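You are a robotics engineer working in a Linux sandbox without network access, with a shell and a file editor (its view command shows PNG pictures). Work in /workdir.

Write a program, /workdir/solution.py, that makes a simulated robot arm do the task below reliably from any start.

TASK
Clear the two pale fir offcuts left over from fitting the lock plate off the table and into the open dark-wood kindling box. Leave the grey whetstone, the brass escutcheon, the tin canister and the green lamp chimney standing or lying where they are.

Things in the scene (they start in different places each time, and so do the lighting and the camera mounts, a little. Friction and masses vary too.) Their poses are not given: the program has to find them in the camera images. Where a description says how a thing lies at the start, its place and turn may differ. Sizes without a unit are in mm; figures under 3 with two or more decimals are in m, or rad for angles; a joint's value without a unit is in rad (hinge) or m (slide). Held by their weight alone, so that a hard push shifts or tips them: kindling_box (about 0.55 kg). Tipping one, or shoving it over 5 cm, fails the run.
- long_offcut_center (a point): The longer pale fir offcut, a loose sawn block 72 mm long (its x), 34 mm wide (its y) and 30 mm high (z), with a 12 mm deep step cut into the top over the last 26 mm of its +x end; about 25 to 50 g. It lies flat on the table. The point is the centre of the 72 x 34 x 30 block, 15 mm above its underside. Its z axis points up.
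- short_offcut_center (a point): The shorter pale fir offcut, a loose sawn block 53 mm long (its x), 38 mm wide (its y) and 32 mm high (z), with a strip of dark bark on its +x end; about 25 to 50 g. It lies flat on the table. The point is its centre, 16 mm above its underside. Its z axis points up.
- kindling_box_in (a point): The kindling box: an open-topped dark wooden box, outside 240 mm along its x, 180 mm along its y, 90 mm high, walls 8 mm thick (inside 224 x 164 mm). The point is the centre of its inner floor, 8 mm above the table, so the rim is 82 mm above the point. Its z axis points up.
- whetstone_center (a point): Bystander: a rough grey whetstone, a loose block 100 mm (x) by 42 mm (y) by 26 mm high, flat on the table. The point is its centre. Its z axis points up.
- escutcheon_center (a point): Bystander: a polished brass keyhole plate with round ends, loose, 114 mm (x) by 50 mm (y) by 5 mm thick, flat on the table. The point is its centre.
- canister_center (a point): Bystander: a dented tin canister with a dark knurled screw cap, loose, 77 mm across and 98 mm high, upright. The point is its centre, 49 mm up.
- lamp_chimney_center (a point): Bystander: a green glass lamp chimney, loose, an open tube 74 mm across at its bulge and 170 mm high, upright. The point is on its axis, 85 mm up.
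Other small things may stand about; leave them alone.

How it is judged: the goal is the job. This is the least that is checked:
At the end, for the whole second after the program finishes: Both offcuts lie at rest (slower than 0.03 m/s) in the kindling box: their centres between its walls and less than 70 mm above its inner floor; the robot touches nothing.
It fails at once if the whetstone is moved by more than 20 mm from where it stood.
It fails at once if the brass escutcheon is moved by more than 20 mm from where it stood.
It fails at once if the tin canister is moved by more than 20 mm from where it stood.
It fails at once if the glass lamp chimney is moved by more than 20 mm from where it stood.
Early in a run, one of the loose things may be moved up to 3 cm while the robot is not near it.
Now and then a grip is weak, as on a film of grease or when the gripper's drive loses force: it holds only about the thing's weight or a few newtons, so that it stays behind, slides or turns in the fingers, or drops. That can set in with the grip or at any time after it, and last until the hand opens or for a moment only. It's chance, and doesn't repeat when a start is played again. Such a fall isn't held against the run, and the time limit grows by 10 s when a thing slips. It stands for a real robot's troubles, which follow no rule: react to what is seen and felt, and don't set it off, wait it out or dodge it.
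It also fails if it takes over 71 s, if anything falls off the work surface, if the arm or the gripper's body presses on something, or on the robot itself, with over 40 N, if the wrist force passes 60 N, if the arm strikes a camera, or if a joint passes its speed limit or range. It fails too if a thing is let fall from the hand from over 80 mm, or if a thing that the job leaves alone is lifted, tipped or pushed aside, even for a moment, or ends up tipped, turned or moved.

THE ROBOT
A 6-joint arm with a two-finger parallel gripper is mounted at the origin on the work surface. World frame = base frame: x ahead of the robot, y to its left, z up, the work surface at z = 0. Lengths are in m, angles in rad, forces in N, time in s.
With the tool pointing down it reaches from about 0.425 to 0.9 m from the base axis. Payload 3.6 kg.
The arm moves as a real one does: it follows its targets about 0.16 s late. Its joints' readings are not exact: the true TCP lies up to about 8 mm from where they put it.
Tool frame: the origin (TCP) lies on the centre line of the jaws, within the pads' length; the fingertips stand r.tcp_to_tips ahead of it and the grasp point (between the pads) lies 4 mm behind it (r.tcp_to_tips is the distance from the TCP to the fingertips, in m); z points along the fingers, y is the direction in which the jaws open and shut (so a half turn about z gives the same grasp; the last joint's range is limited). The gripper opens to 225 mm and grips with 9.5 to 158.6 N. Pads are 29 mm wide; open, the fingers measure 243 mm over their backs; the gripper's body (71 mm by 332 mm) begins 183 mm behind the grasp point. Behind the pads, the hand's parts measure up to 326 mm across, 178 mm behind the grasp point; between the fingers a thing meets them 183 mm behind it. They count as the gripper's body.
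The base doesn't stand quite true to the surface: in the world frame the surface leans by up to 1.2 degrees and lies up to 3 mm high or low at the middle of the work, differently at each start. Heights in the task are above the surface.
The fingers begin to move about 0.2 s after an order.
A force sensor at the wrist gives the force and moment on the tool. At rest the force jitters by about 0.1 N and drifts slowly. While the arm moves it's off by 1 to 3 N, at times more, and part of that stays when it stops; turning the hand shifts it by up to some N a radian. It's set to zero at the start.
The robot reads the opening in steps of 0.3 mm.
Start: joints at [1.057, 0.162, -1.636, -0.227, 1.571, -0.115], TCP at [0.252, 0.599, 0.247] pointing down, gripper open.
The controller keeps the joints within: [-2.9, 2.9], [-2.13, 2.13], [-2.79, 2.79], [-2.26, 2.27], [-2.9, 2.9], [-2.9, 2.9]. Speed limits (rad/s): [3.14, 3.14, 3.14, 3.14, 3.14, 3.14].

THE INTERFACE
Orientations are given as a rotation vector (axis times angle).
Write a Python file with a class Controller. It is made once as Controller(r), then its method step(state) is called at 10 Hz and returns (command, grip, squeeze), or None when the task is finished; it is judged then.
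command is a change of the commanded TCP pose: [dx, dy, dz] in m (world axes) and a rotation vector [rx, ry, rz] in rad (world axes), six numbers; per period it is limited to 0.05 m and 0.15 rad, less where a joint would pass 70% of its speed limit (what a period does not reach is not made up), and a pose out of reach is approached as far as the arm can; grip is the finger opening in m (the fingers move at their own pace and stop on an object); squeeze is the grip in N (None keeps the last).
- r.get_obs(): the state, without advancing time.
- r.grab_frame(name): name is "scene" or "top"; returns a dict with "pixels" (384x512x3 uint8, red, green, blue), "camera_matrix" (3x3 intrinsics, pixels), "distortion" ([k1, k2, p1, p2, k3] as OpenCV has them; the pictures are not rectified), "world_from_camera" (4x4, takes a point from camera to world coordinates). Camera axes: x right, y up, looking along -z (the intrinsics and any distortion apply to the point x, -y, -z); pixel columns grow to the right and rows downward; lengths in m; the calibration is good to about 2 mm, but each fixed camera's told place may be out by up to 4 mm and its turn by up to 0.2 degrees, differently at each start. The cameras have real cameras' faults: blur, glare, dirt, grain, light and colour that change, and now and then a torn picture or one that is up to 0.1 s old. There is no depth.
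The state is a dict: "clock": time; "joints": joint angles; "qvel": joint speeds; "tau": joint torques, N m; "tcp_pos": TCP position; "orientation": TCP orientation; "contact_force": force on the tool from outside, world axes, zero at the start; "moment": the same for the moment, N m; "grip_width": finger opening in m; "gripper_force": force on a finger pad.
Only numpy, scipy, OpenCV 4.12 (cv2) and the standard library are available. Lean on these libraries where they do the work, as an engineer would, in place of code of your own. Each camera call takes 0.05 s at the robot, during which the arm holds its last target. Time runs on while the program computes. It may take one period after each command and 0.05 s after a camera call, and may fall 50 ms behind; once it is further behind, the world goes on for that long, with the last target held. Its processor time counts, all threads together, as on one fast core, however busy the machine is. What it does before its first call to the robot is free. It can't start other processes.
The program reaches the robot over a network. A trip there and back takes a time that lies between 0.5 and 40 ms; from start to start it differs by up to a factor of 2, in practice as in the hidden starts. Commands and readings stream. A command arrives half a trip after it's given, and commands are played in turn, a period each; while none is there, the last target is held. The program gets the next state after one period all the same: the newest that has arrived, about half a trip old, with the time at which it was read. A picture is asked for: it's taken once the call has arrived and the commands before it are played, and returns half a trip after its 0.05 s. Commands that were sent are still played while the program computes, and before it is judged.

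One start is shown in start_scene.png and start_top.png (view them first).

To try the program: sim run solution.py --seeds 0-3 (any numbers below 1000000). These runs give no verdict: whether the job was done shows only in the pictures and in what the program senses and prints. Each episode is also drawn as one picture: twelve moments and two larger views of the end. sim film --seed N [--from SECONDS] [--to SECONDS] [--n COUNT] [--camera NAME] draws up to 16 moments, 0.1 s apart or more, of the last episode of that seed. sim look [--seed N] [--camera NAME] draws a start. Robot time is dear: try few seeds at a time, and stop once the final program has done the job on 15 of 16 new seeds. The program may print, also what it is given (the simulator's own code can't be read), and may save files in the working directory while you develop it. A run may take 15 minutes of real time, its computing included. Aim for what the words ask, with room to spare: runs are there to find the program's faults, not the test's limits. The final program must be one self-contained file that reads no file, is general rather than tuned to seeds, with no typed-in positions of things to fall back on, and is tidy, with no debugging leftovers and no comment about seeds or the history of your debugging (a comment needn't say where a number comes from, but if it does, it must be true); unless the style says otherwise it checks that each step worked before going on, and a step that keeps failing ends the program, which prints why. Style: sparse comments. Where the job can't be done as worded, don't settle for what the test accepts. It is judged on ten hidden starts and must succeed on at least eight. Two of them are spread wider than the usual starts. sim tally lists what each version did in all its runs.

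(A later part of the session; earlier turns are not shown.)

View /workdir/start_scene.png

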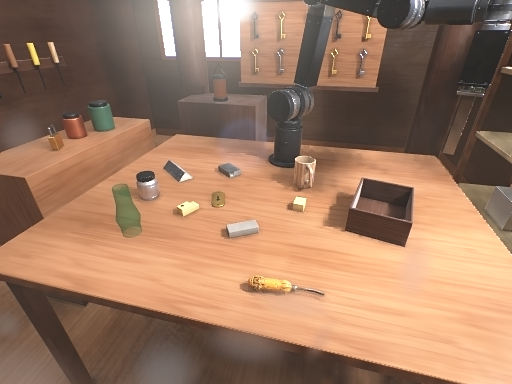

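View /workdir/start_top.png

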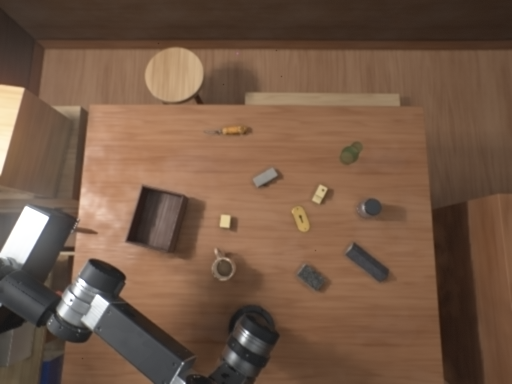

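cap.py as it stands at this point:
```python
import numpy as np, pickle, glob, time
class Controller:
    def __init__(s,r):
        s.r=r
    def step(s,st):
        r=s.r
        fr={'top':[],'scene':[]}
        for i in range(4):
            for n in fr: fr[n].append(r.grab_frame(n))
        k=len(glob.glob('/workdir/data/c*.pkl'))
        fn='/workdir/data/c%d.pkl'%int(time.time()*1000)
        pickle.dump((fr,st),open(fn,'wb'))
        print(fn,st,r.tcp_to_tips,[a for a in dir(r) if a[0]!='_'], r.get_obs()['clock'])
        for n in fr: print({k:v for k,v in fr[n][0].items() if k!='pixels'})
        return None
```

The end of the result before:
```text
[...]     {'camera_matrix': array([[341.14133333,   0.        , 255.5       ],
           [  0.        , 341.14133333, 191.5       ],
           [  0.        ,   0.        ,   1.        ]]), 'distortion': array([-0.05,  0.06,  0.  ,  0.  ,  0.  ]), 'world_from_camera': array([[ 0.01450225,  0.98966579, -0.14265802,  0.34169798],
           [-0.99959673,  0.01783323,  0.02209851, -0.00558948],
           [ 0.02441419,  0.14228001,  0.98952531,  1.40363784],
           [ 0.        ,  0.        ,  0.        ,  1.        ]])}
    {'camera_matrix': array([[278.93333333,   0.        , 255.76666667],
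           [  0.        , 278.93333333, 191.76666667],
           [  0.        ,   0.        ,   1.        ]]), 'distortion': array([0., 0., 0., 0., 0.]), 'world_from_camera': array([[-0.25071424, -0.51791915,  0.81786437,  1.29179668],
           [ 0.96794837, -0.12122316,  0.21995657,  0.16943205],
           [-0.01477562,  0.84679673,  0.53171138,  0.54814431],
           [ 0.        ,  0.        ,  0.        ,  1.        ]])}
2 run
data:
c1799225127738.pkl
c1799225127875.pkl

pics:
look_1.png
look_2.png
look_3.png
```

```bash
cd /workdir; mv data/c1799225127875.pkl data/s0.pkl; mv data/c1799225127738.pkl data/s1.pkl
cat > cap.py <<'E'
import numpy as np, pickle, os
class Controller:
    def __init__(s,r):
        s.r=r
    def step(s,st):
        r=s.r
        fr={'top':[],'scene':[]}
        for i in range(4):
            for n in fr: fr[n].append(r.grab_frame(n))
        fn='/workdir/data/c%d.pkl'%int(abs(fr['top'][0]['world_from_camera'][0,3])*1e8)
        pickle.dump((fr,st),open(fn,'wb'))
        print(fn)
        return None
E
sim run cap.py --seeds 2-23 > o.txt; awk '/^seed/{s=$2;sub(":","",s)} /pkl/{print "mv "$1" data/s"s".pkl"}' o.txt | sh; ls data
cat > mont.py <<'E'
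import pickle,cv2,numpy as np
for cam in('top','scene'):
  for p in range(2):
    ims=[]
    for s in range(p*12,p*12+12):
        fr,_=pickle.load(open(f'data/s{s}.pkl','rb'))
        im=fr[cam][0]['pixels'][:,:,::-1]
        im=im[80:330,70:450] if cam=='top' else im[100:330,60:500]
        im=cv2.resize(im,None,fx=1.4,fy=1.4,interpolation=cv2.INTER_CUBIC)
        cv2.putText(im,str(s),(5,20),0,.7,(255,255,255),2);ims.append(im)
    cv2.imwrite(f'pics/m_{cam}{p}.png',np.vstack([np.hstack(ims[i:i+3]) for i in range(0,12,3)]))
E
python3 mont.py
```

View /workdir/pics/m_top0.png

View /workdir/pics/m_top1.png

View /workdir/pics/m_scene0.png

View /workdir/pics/m_scene1.png

```text
s0.pkl
s1.pkl
s10.pkl
s11.pkl
s12.pkl
s13.pkl
s14.pkl
s15.pkl
s16.pkl
s17.pkl
s18.pkl
s19.pkl
s2.pkl
s20.pkl
s21.pkl
s22.pkl
s23.pkl
s3.pkl
s4.pkl
s5.pkl
s6.pkl
s7.pkl
s8.pkl
s9.pkl
```

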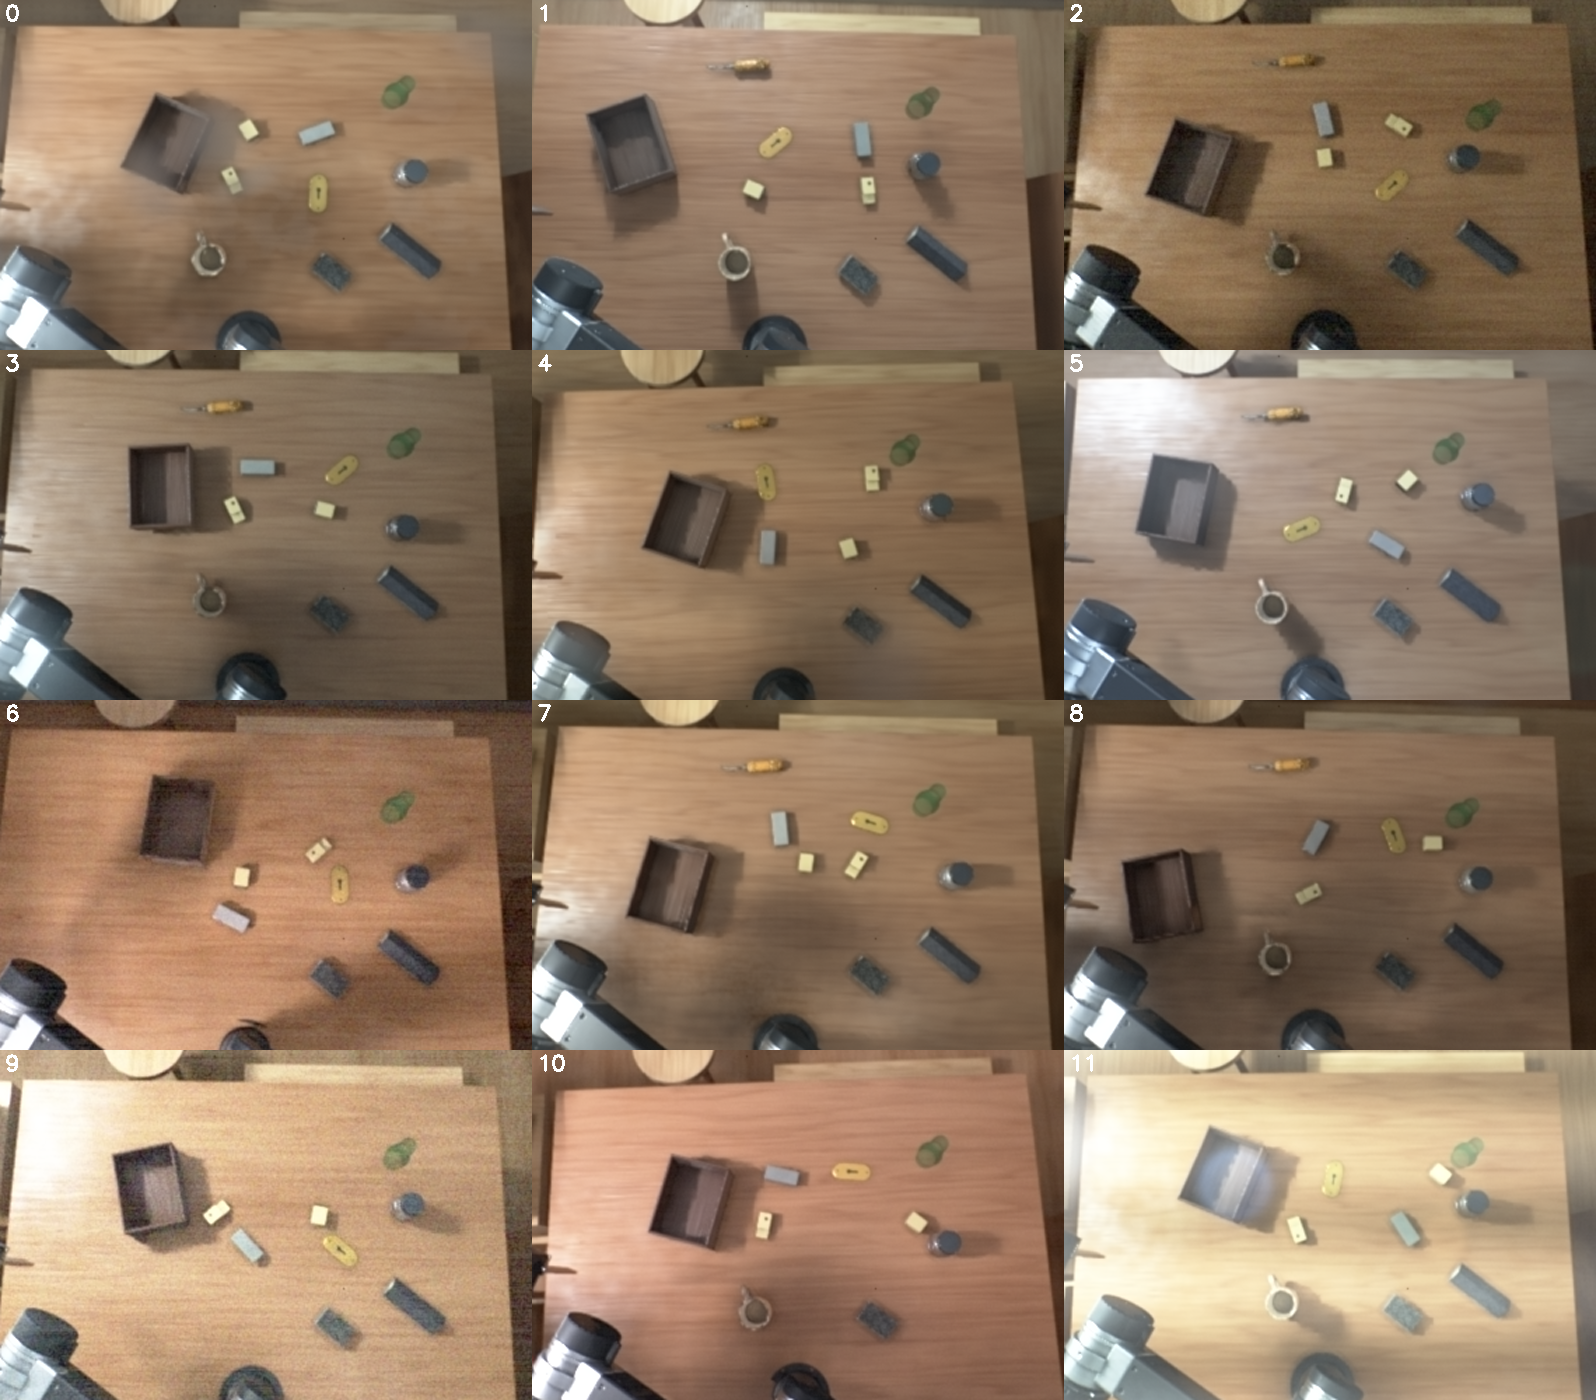

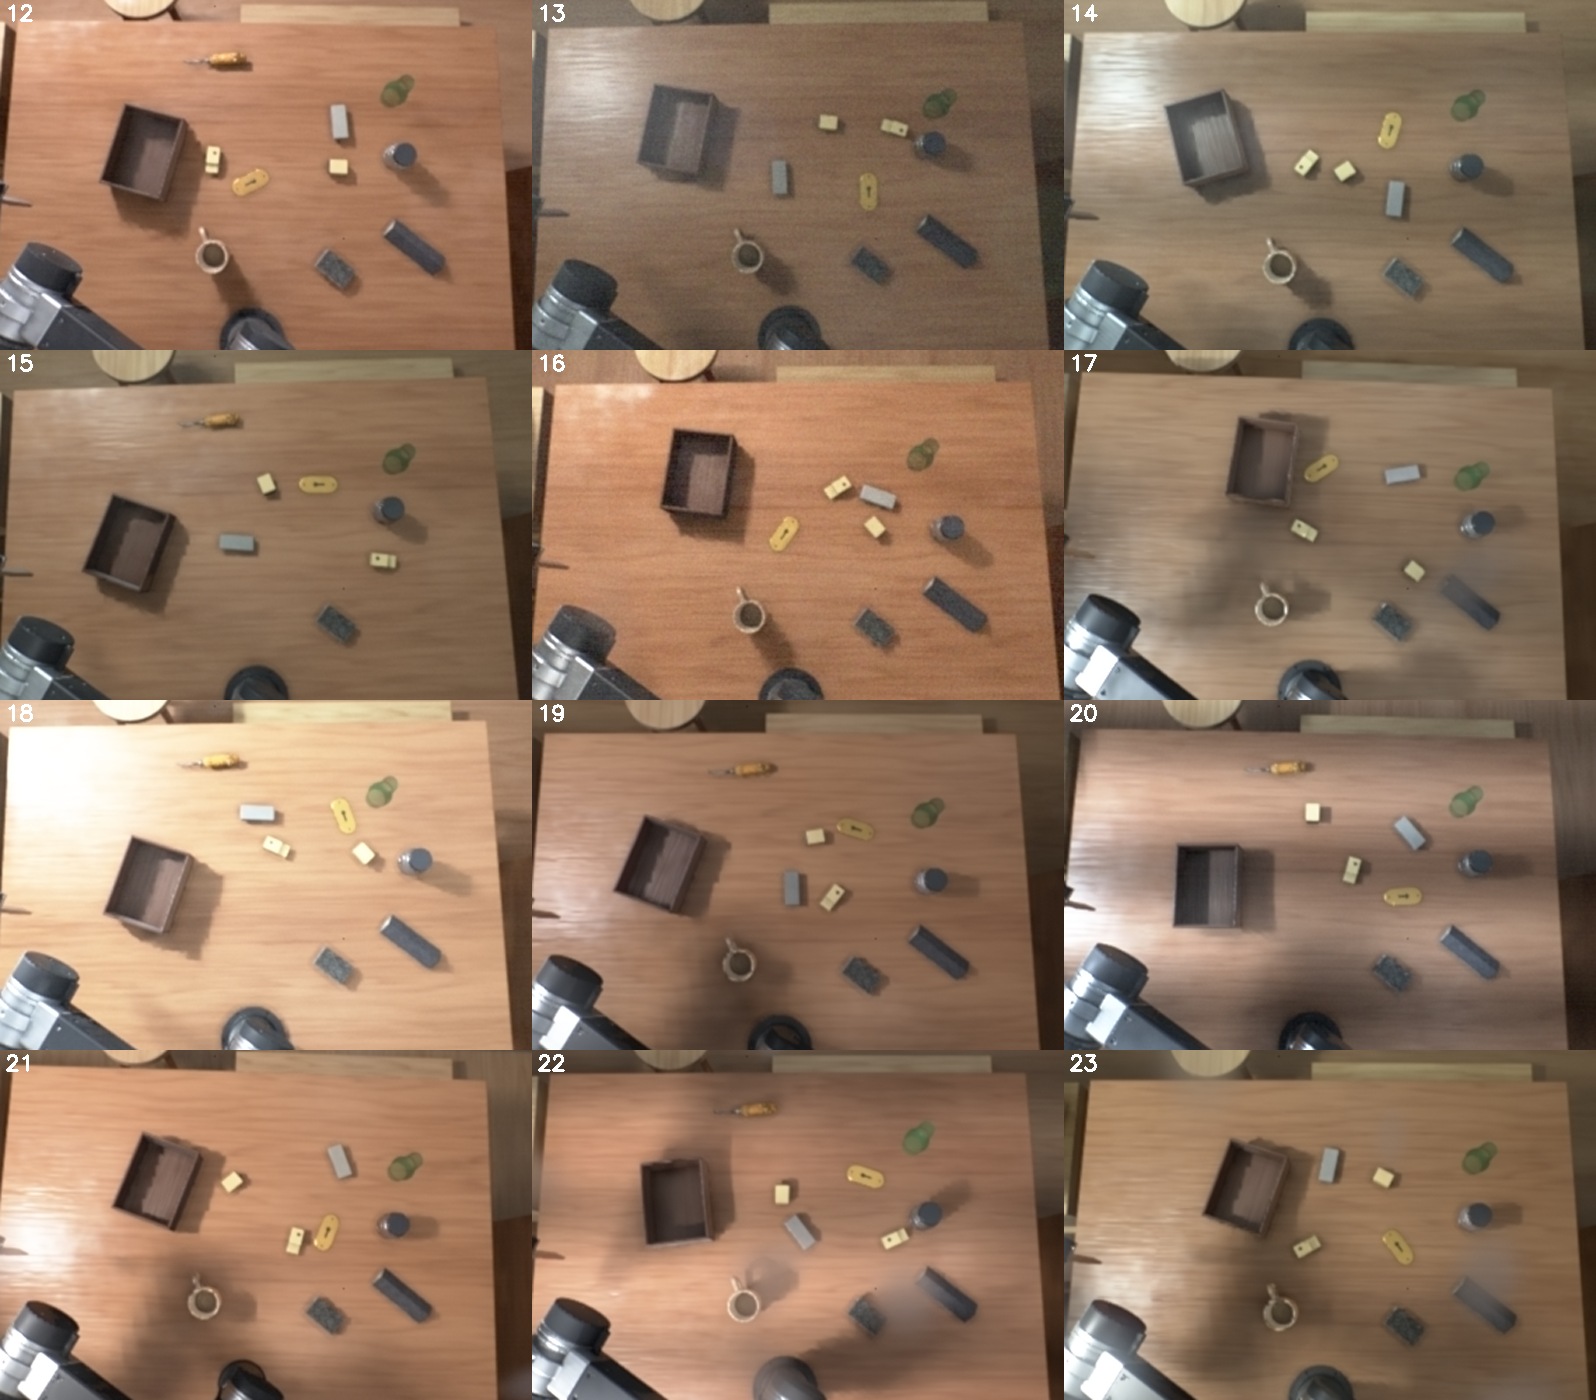

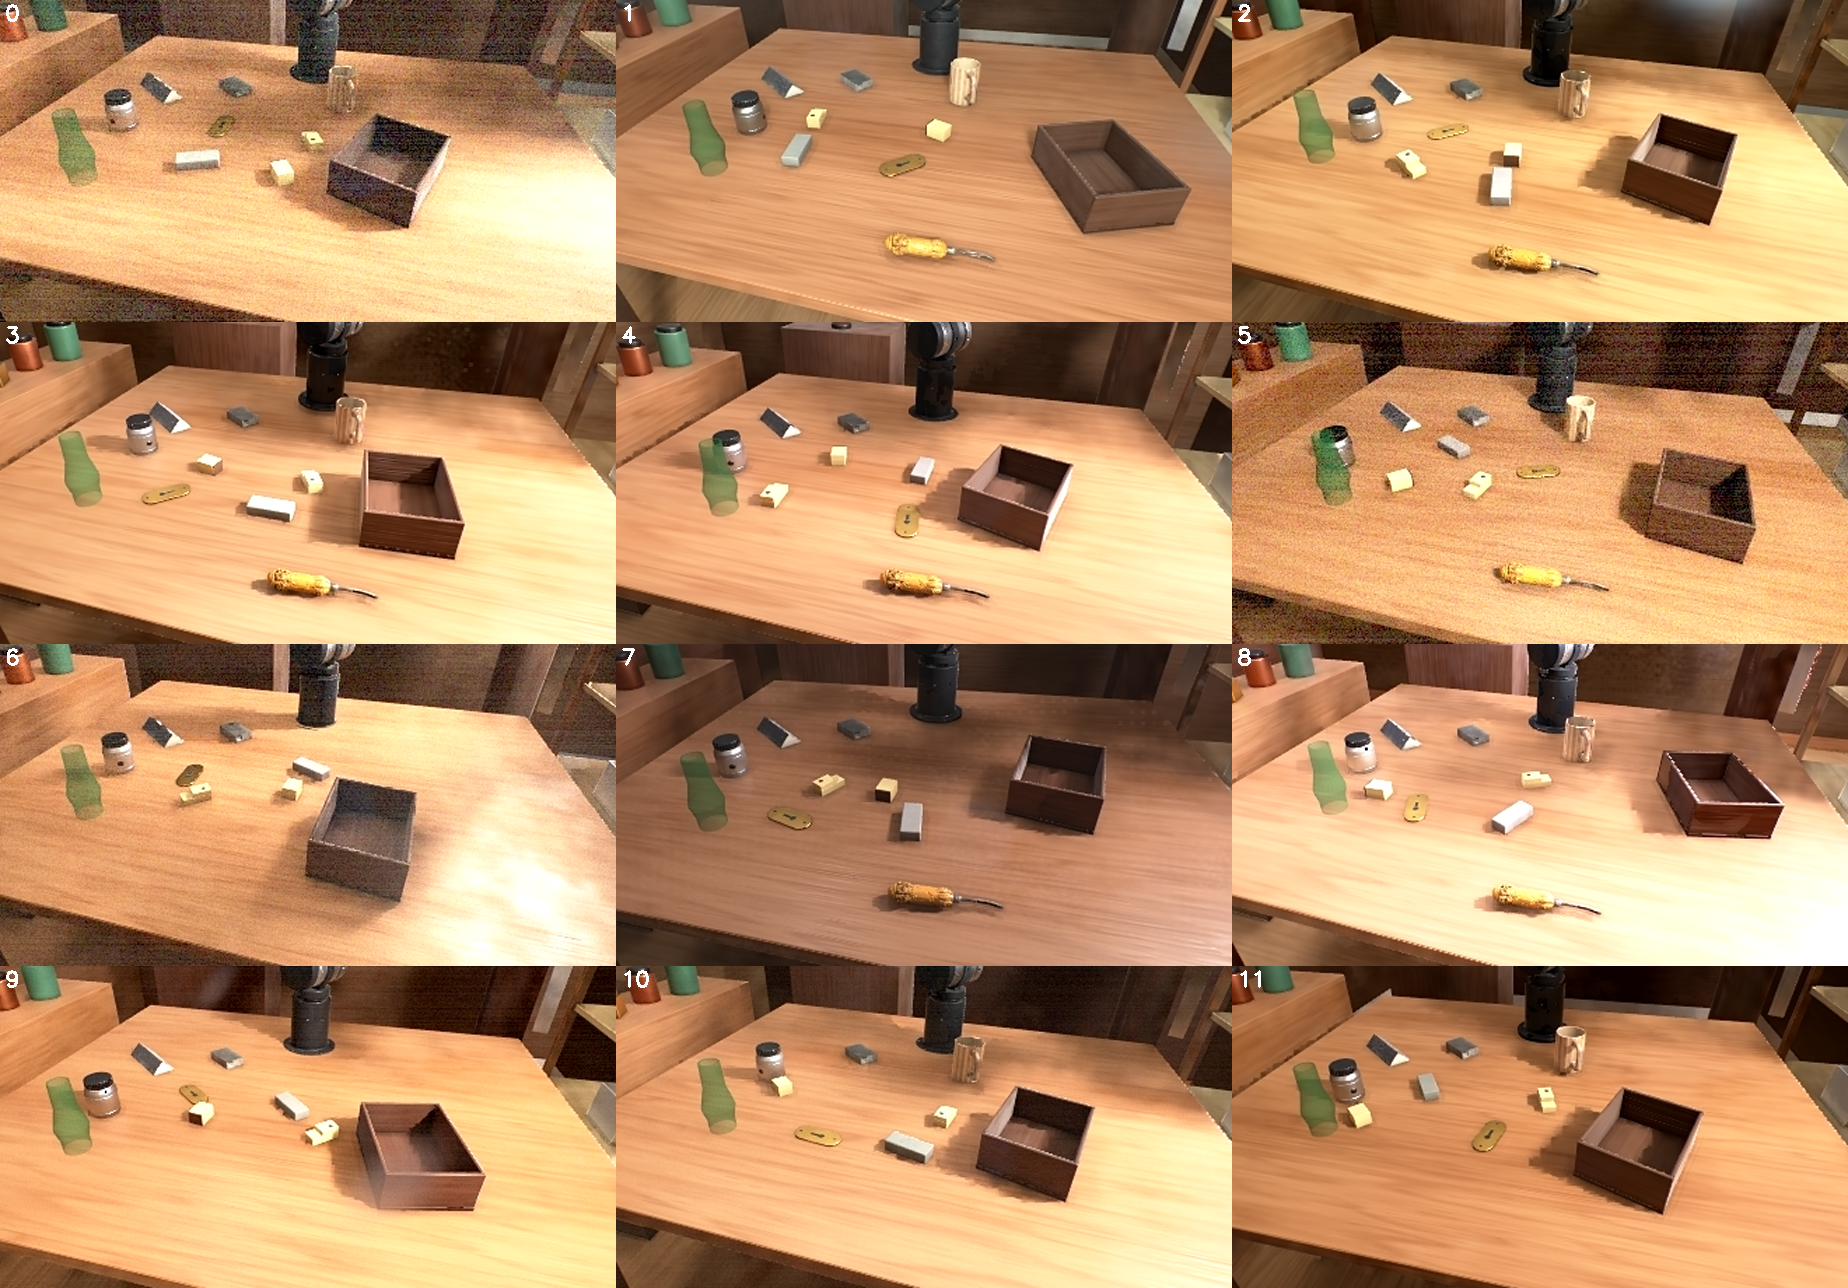

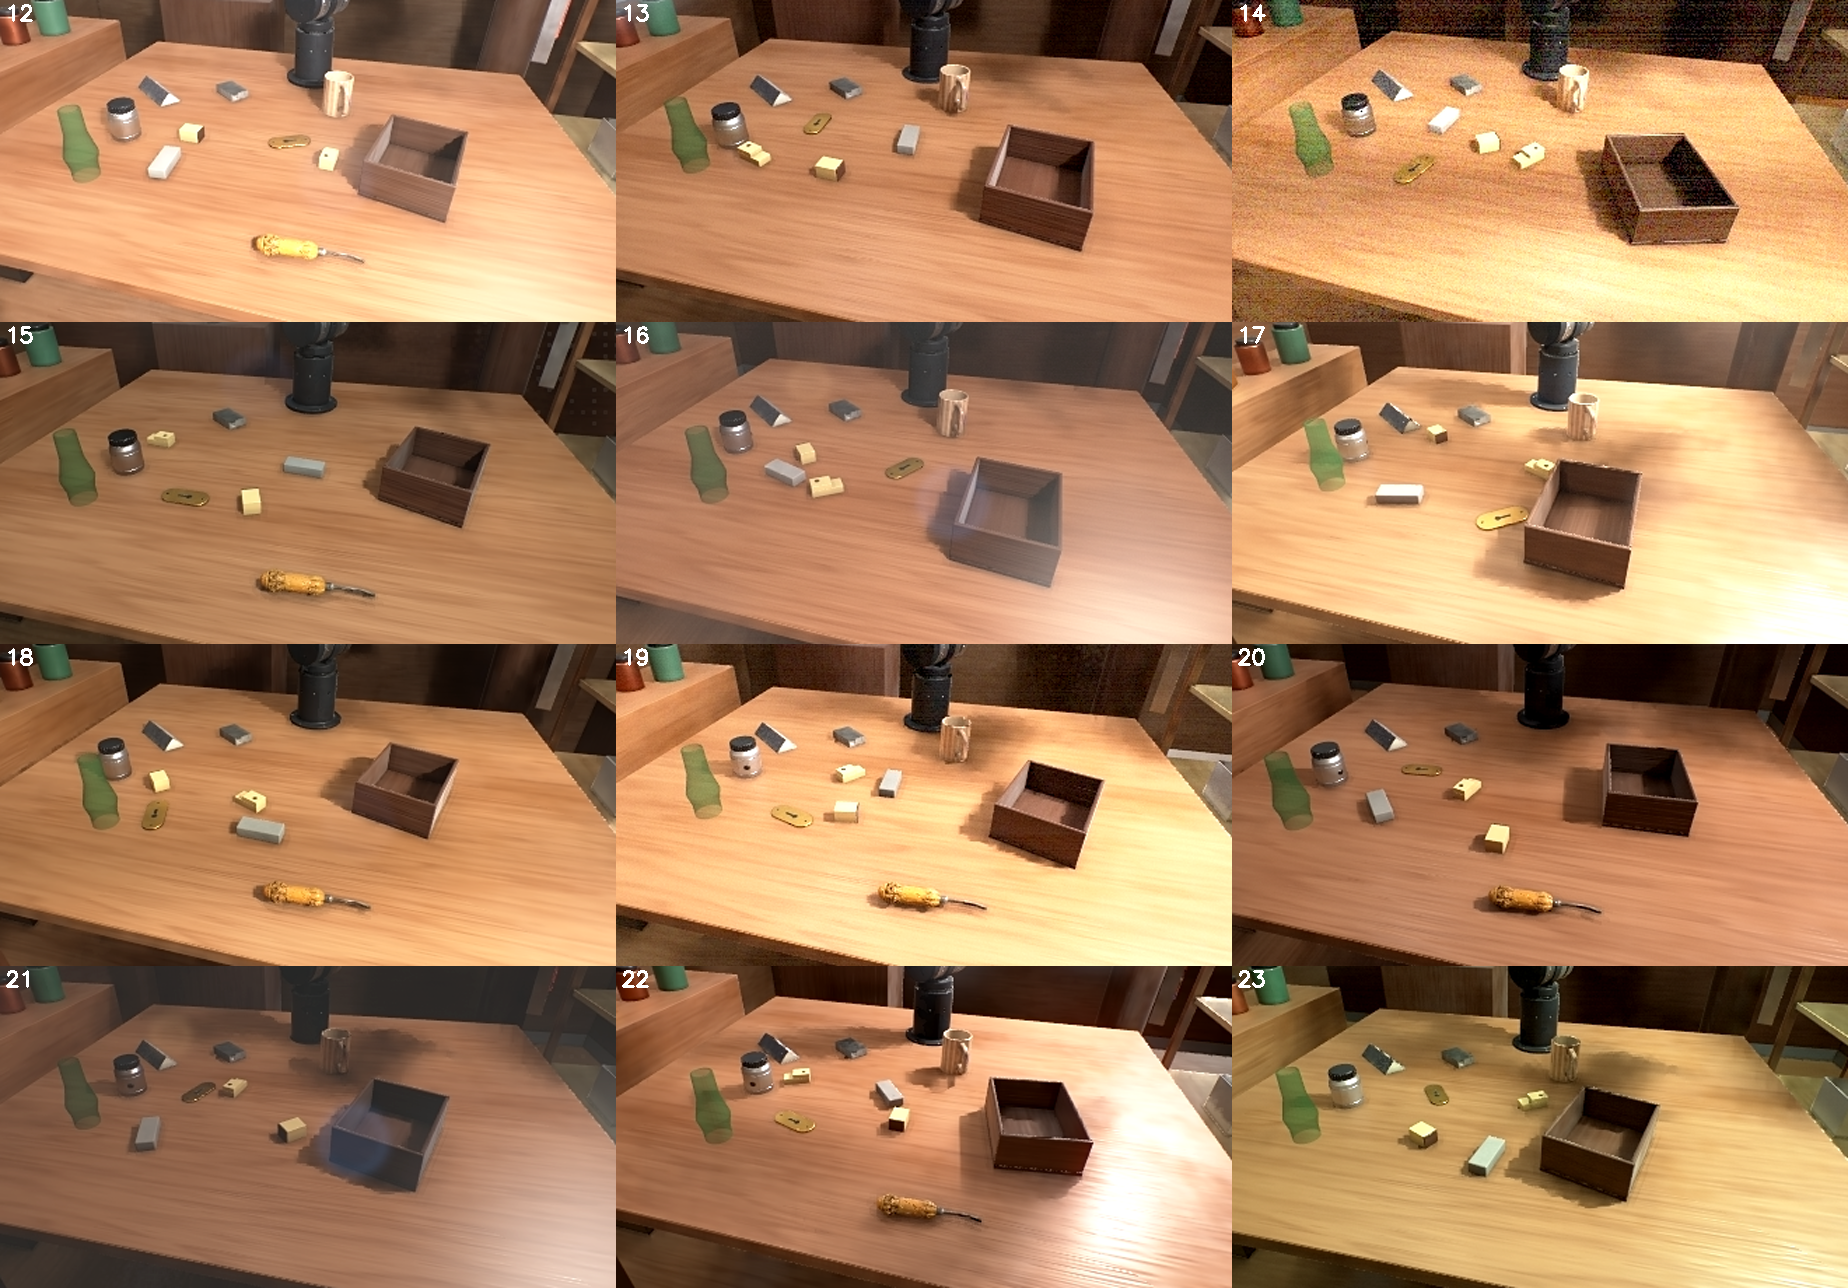

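```bash
cd /workdir; cat > ex.py <<'E'
import numpy as np, pickle
from scipy.spatial.transform import Rotation as R
class Controller:
    def __init__(s,r):
        s.r=r; s.g=s.run(); s.log=[]; s.pics=[]; s.grip=.08
    def step(s,st):
        s.st=st; s.log.append((st,getattr(s,'p',None)))
        return next(s.g,None)
    def go(s,p,yaw,v=.3,hold=6):
        p=np.array(p);Rt=R.from_euler('z',yaw)*R.from_euler('x',np.pi)
        d=p-s.p; w=(Rt*s.R.inv()).as_rotvec()
        n=int(max(np.linalg.norm(d)/v,np.linalg.norm(w)/1.0,.2)*15)+1
        u=np.linspace(0,1,n+1);u=np.diff(u*u*(3-2*u))
        for k in u:
            s.p=s.p+d*k
            yield np.r_[d*k,w*k],s.grip,20
        s.R=Rt
        for k in range(hold): yield np.zeros(6),s.grip,20
    def pic(s):
        s.pics.append((s.st,{n:s.r.grab_frame(n) for n in('top','scene')}))
        print(s.st['clock'],s.p,s.st['tcp_pos'],s.st['joints'].round(2),s.st['contact_force'].round(1),s.st['grip_width'])
    def run(s):
        s.p=s.st['tcp_pos'].copy(); s.R=R.from_rotvec(s.st['orientation'])
        s.pic()
        yield from s.go([.62,.3,.2],0); s.pic()
        yield from s.go([.82,.05,.2],0); 
        yield from s.go([.82,.05,.05],0); s.pic()
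        yield from s.go([.82,.05,.05],np.pi/2); s.pic()
        yield from s.go([.82,.05,.028],np.pi/2)
        f0=s.st['contact_force'][2]
        for i in range(40):
            print(s.p[2].round(4),s.st['tcp_pos'][2].round(4),s.st['contact_force'].round(1))
            if s.st['contact_force'][2]-f0>4: break
            s.p=s.p+[0,0,-.001]
            yield np.r_[0,0,-.001,0,0,0],s.grip,20
        for i in range(5):
            yield np.zeros(6),s.grip,20
            print(s.p[2].round(4),s.st['tcp_pos'][2].round(4),s.st['contact_force'].round(1))
        s.pic()
        yield from s.go([.82,.05,.2],np.pi/2,hold=0)
        yield from s.go([.6,-.15,.2],0.5);s.pic()
        s.grip=0
        for i in range(12):
            yield np.zeros(6),s.grip,20
            print(s.st['grip_width'],s.st['gripper_force'])
        s.pic()
        pickle.dump((s.log,s.pics),open('/workdir/data/ex.pkl','wb'))
E
sim run ex.py --seeds 1
python3 -c "
import pickle,cv2,numpy as np
log,pics=pickle.load(open('data/ex.pkl','rb'))
ims=[np.vstack([p[1][c]['pixels'][:,:,::-1] for c in ('top','scene')]) for p in pics]
cv2.imwrite('pics/a.png',np.vstack([np.hstack(ims[:3]),np.hstack(ims[3:6])]))
cv2.imwrite('pics/b.png',np.hstack([cv2.resize(pics[i][1]['scene']['pixels'][0:300,160:360,::-1],None,fx=3,fy=3,interpolation=cv2.INTER_CUBIC) for i in (2,3,5)]))
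"
```

View /workdir/pics/a.png

View /workdir/pics/b.png

```text
seed 1: ran (20.83 s)
  peaks (forces smoothed over 0.04 s; joint_speed as a share of its limit): {'wrist_N': 39.31, 'joint_speed': 0.31}
  printed:
    0.0 [0.25224704 0.598772   0.2460256 ] [0.25224704 0.598772   0.2460256 ] [ 1.06  0.16 -1.64 -0.23  1.57 -0.12] [0. 0. 0.] 0.22479600000000002
    3.1167 [0.62 0.3  0.2 ] [0.62028062 0.30060324 0.20070092] [ 0.34  0.28 -1.63 -0.33  1.57  0.34] [-0.6  0.2  0.2] 0.08008
    6.9417 [0.82 0.05 0.05] [0.82039159 0.05012662 0.05097425] [-0.03  0.71 -1.39 -0.53  1.57 -0.03] [-0.4  0.3  0.3] 0.08008
    10.0667 [0.82 0.05 0.05] [0.82001776 0.04998803 0.04985507] [-0.03  0.71 -1.39 -0.53  1.57 -1.6 ] [0.1 0.4 0.1] 0.08008
    0.028 0.0286 [0.4 0.3 0.3]
    0.027 0.0286 [0.5 0.2 0.4]
    0.026 0.0283 [0.6 0.2 0.8]
    0.025 0.027 [0.3 0.1 0.3]
    0.024 0.026 [0.4 0.2 0.3]
    0.023 0.025 [ 0.1 -0.   0.1]
    0.022 0.024 [0.3 0.2 0.1]
    0.021 0.023 [0.1 0.3 0.4]
    0.02 0.022 [ 0.5 -0.   0.2]
    0.019 0.021 [0.4 0.1 0.1]
    0.018 0.02 [0.2 0.2 0.4]
    0.017 0.019 [0.3 0.3 0.3]
    0.016 0.018 [0.3 0.1 0.2]
    0.015 0.017 [-0.   0.3  0.6]
    0.014 0.016 [0.3 0.5 0.3]
    0.013 0.015 [0.2 0.3 0.6]
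    0.012 0.014 [-0.   0.3  0.5]
    0.011 0.0131 [0.4 0.3 0.4]
    0.01 0.012 [0.4 0.1 0.3]
    0.009 0.011 [0.2 0.4 0.4]
    0.008 0.01 [0.2 0.4 0.5]
    0.007 0.0091 [0.4 0.5 0.4]
    0.006 0.008 [0.3 0.6 0.4]
    0.005 0.007 [0.2 0.1 0.4]
    0.004 0.006 [-0.1  0.2  0.4]
    0.003 0.0051 [0.5 0.2 0.2]
    0.002 0.004 [0.2 0.3 0.3]
    0.001 0.003 [0.3 0.2 0.3]
    -0.0 0.002 [0.2 0.4 0.5]
    -0.001 0.0014 [-9.8  0.5 15.7]
    -0.001 0.0014 [-18.9   0.4  28. ]
    -0.001 0.0014 [-21.7   0.7  31. ]
    -0.001 0.0014 [-22.5   0.5  31.7]
    -0.001 0.0014 [-22.7   0.7  31.9]
    -0.001 0.0014 [-22.9   0.6  32. ]
    14.5833 [ 0.82   0.05  -0.001] [0.82045071 0.04999514 0.00135389] [-0.03  0.78 -1.43 -0.64  1.57 -1.6 ] [-22.9   0.6  32. ] 0.080366
    18.1 [ 0.6  -0.15  0.2 ] [ 0.60030965 -0.14925459  0.20049051] [-0.37  0.12 -1.82 -0.37  1.57 -0.87] [-0.1  0.1  0.3] 0.08008
    0.08008 0.0
    0.08008 0.0
    0.072644 0.0
    0.059774 0.0
    0.046618 0.0
    0.03289 0.0
    0.019448 0.0
    0.006006 0.0
    0.000858 0.0
    0.000572 0.0
    0.000572 0.0
    0.000572 0.0
    19.4167 [ 0.6  -0.15  0.2 ] [ 0.60015132 -0.14974859  0.20051803] [-0.37  0.12 -1.82 -0.38  1.57 -0.87] [-0.2 -0.1  0.2] 0.000572
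seed 1 drawn, picture: /workdir/pics/film_25_1.png
1 run
```

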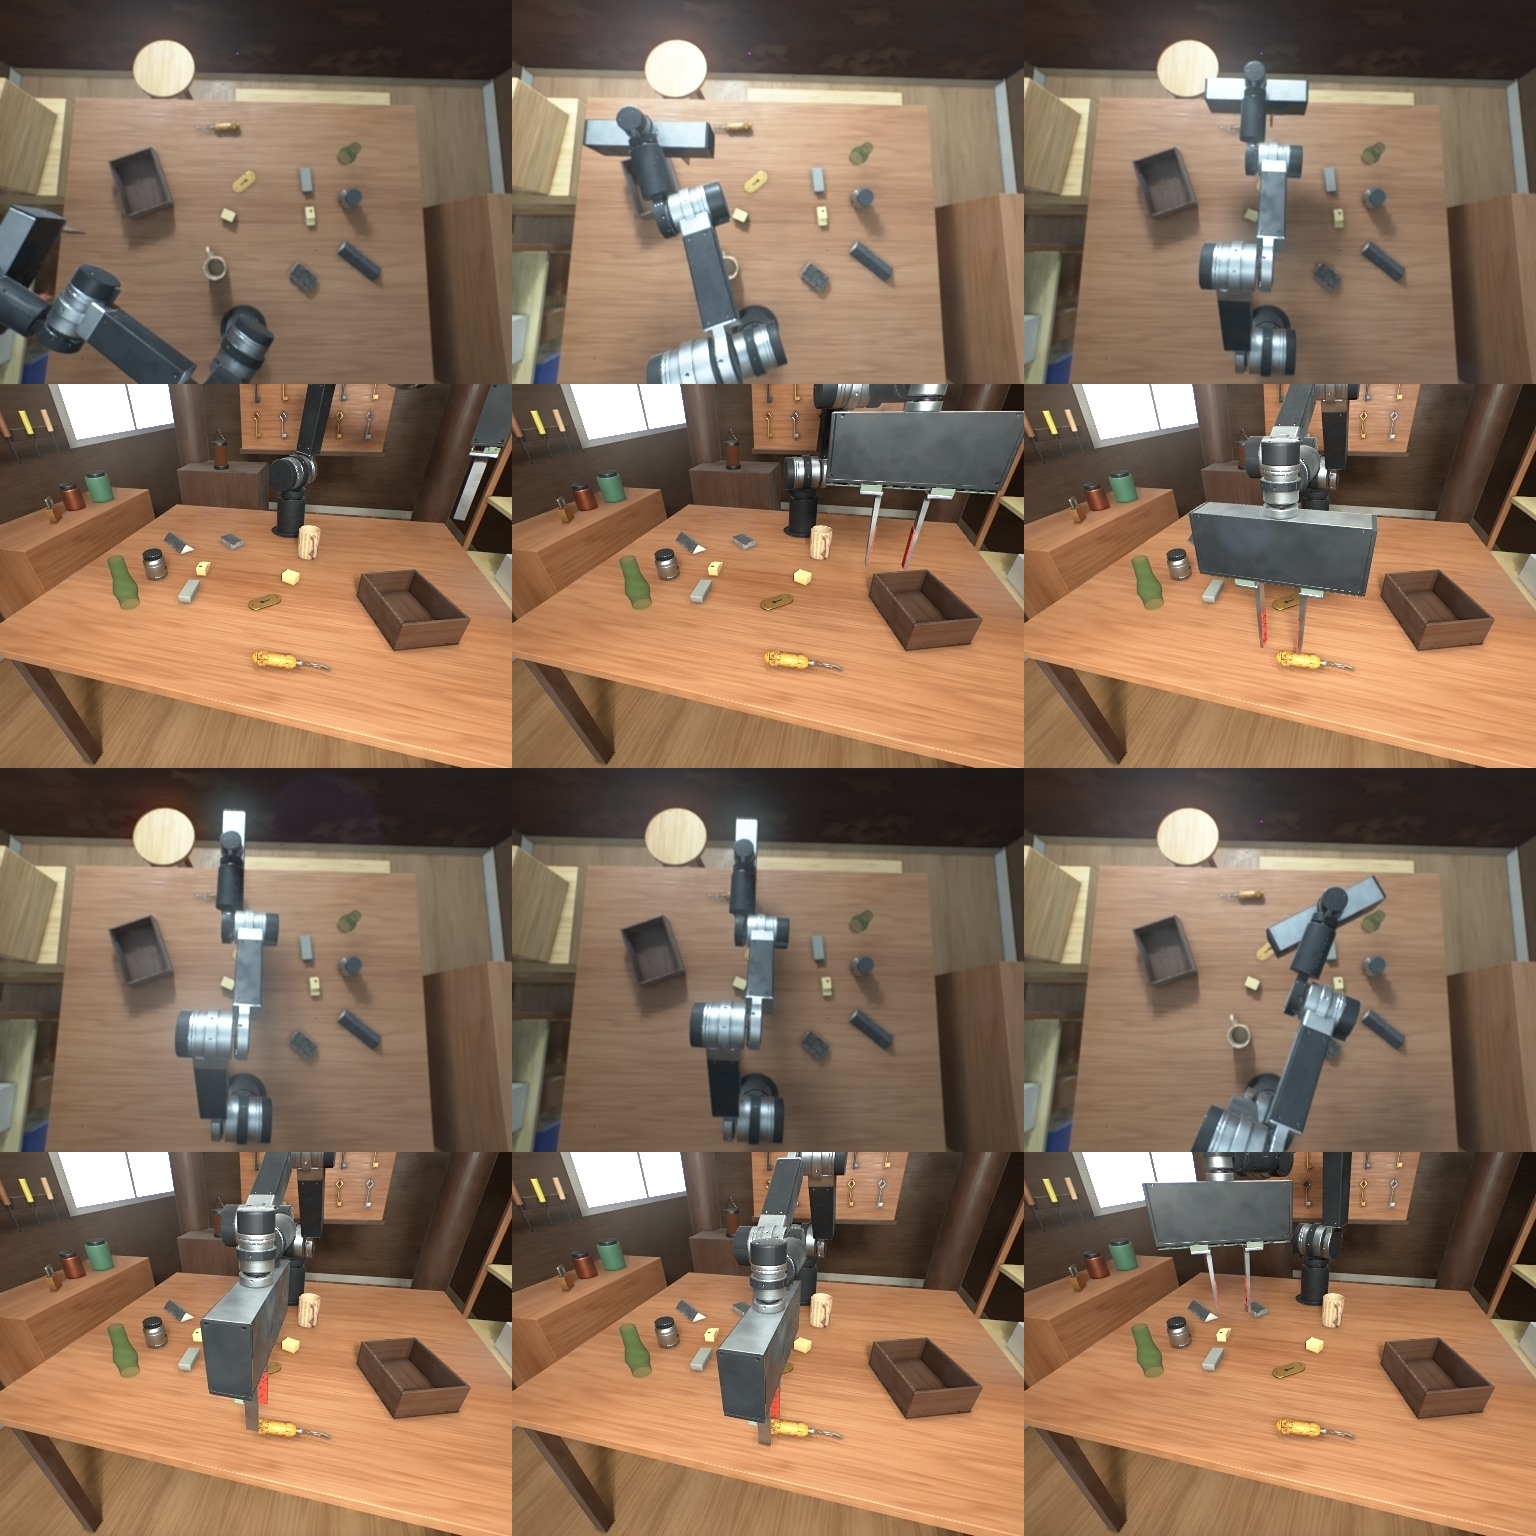

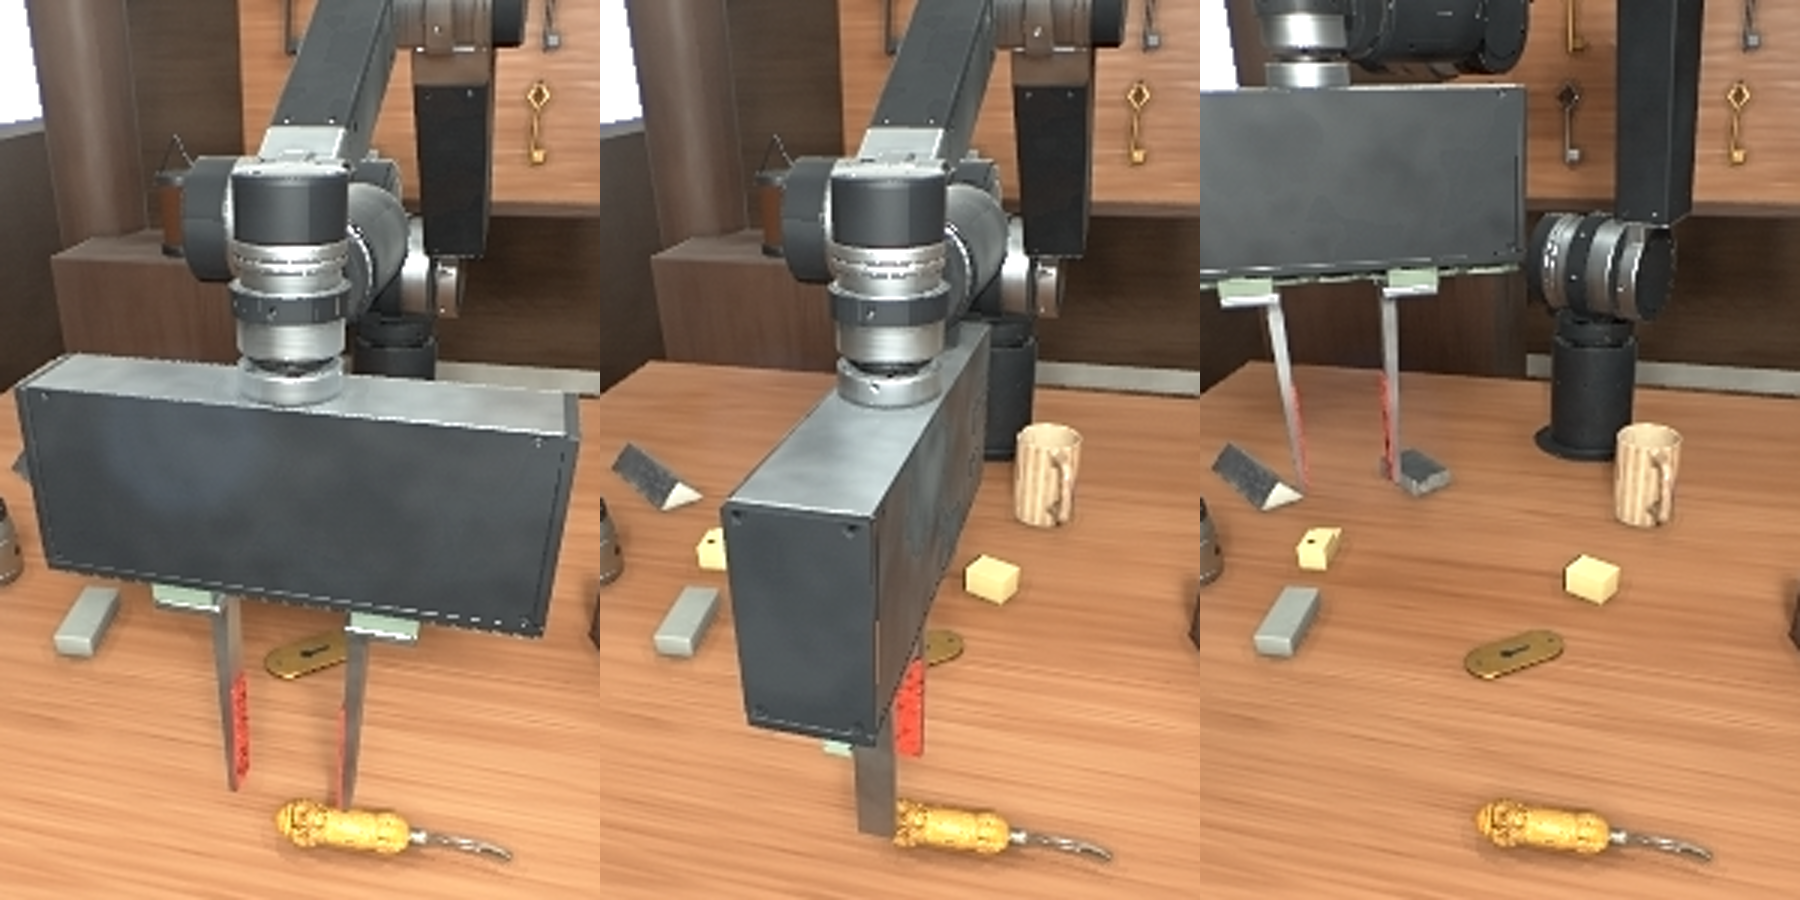

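```bash
cd /workdir; cat > feat.py <<'E'
import pickle,cv2,numpy as np
rows=[]
for s in (0,6,9,11,13,18,22,23):
    fr,_=pickle.load(open(f'data/s{s}.pkl','rb'))
    row=[]
    for cam in ('top','scene'):
        im=np.mean([f['pixels'] for f in fr[cam]],0).astype(np.float32)
        bg=cv2.medianBlur(im.astype(np.uint8),41).astype(np.float32)
        bg=cv2.GaussianBlur(bg,(0,0),3)
        L=np.log((cv2.GaussianBlur(im,(0,0),.7)+8)/(bg+8))
        a=L[...,1]-L[...,0]; b=L[...,2]-L[...,1]; l=L[...,1]
        v=np.clip(128+np.dstack([b*400,a*400,l*150]),0,255).astype(np.uint8)
        sl=np.s_[120:290,100:420] if cam=='top' else np.s_[130:300,100:420]
        row+=[im[sl][:,:,::-1].astype(np.uint8),v[sl]]
    rows.append(np.hstack(row))
cv2.imwrite('pics/a.png',cv2.resize(np.vstack(rows),None,fx=1.5,fy=1.5,interpolation=cv2.INTER_CUBIC))
E
python3 feat.py
```

View /workdir/pics/a.png

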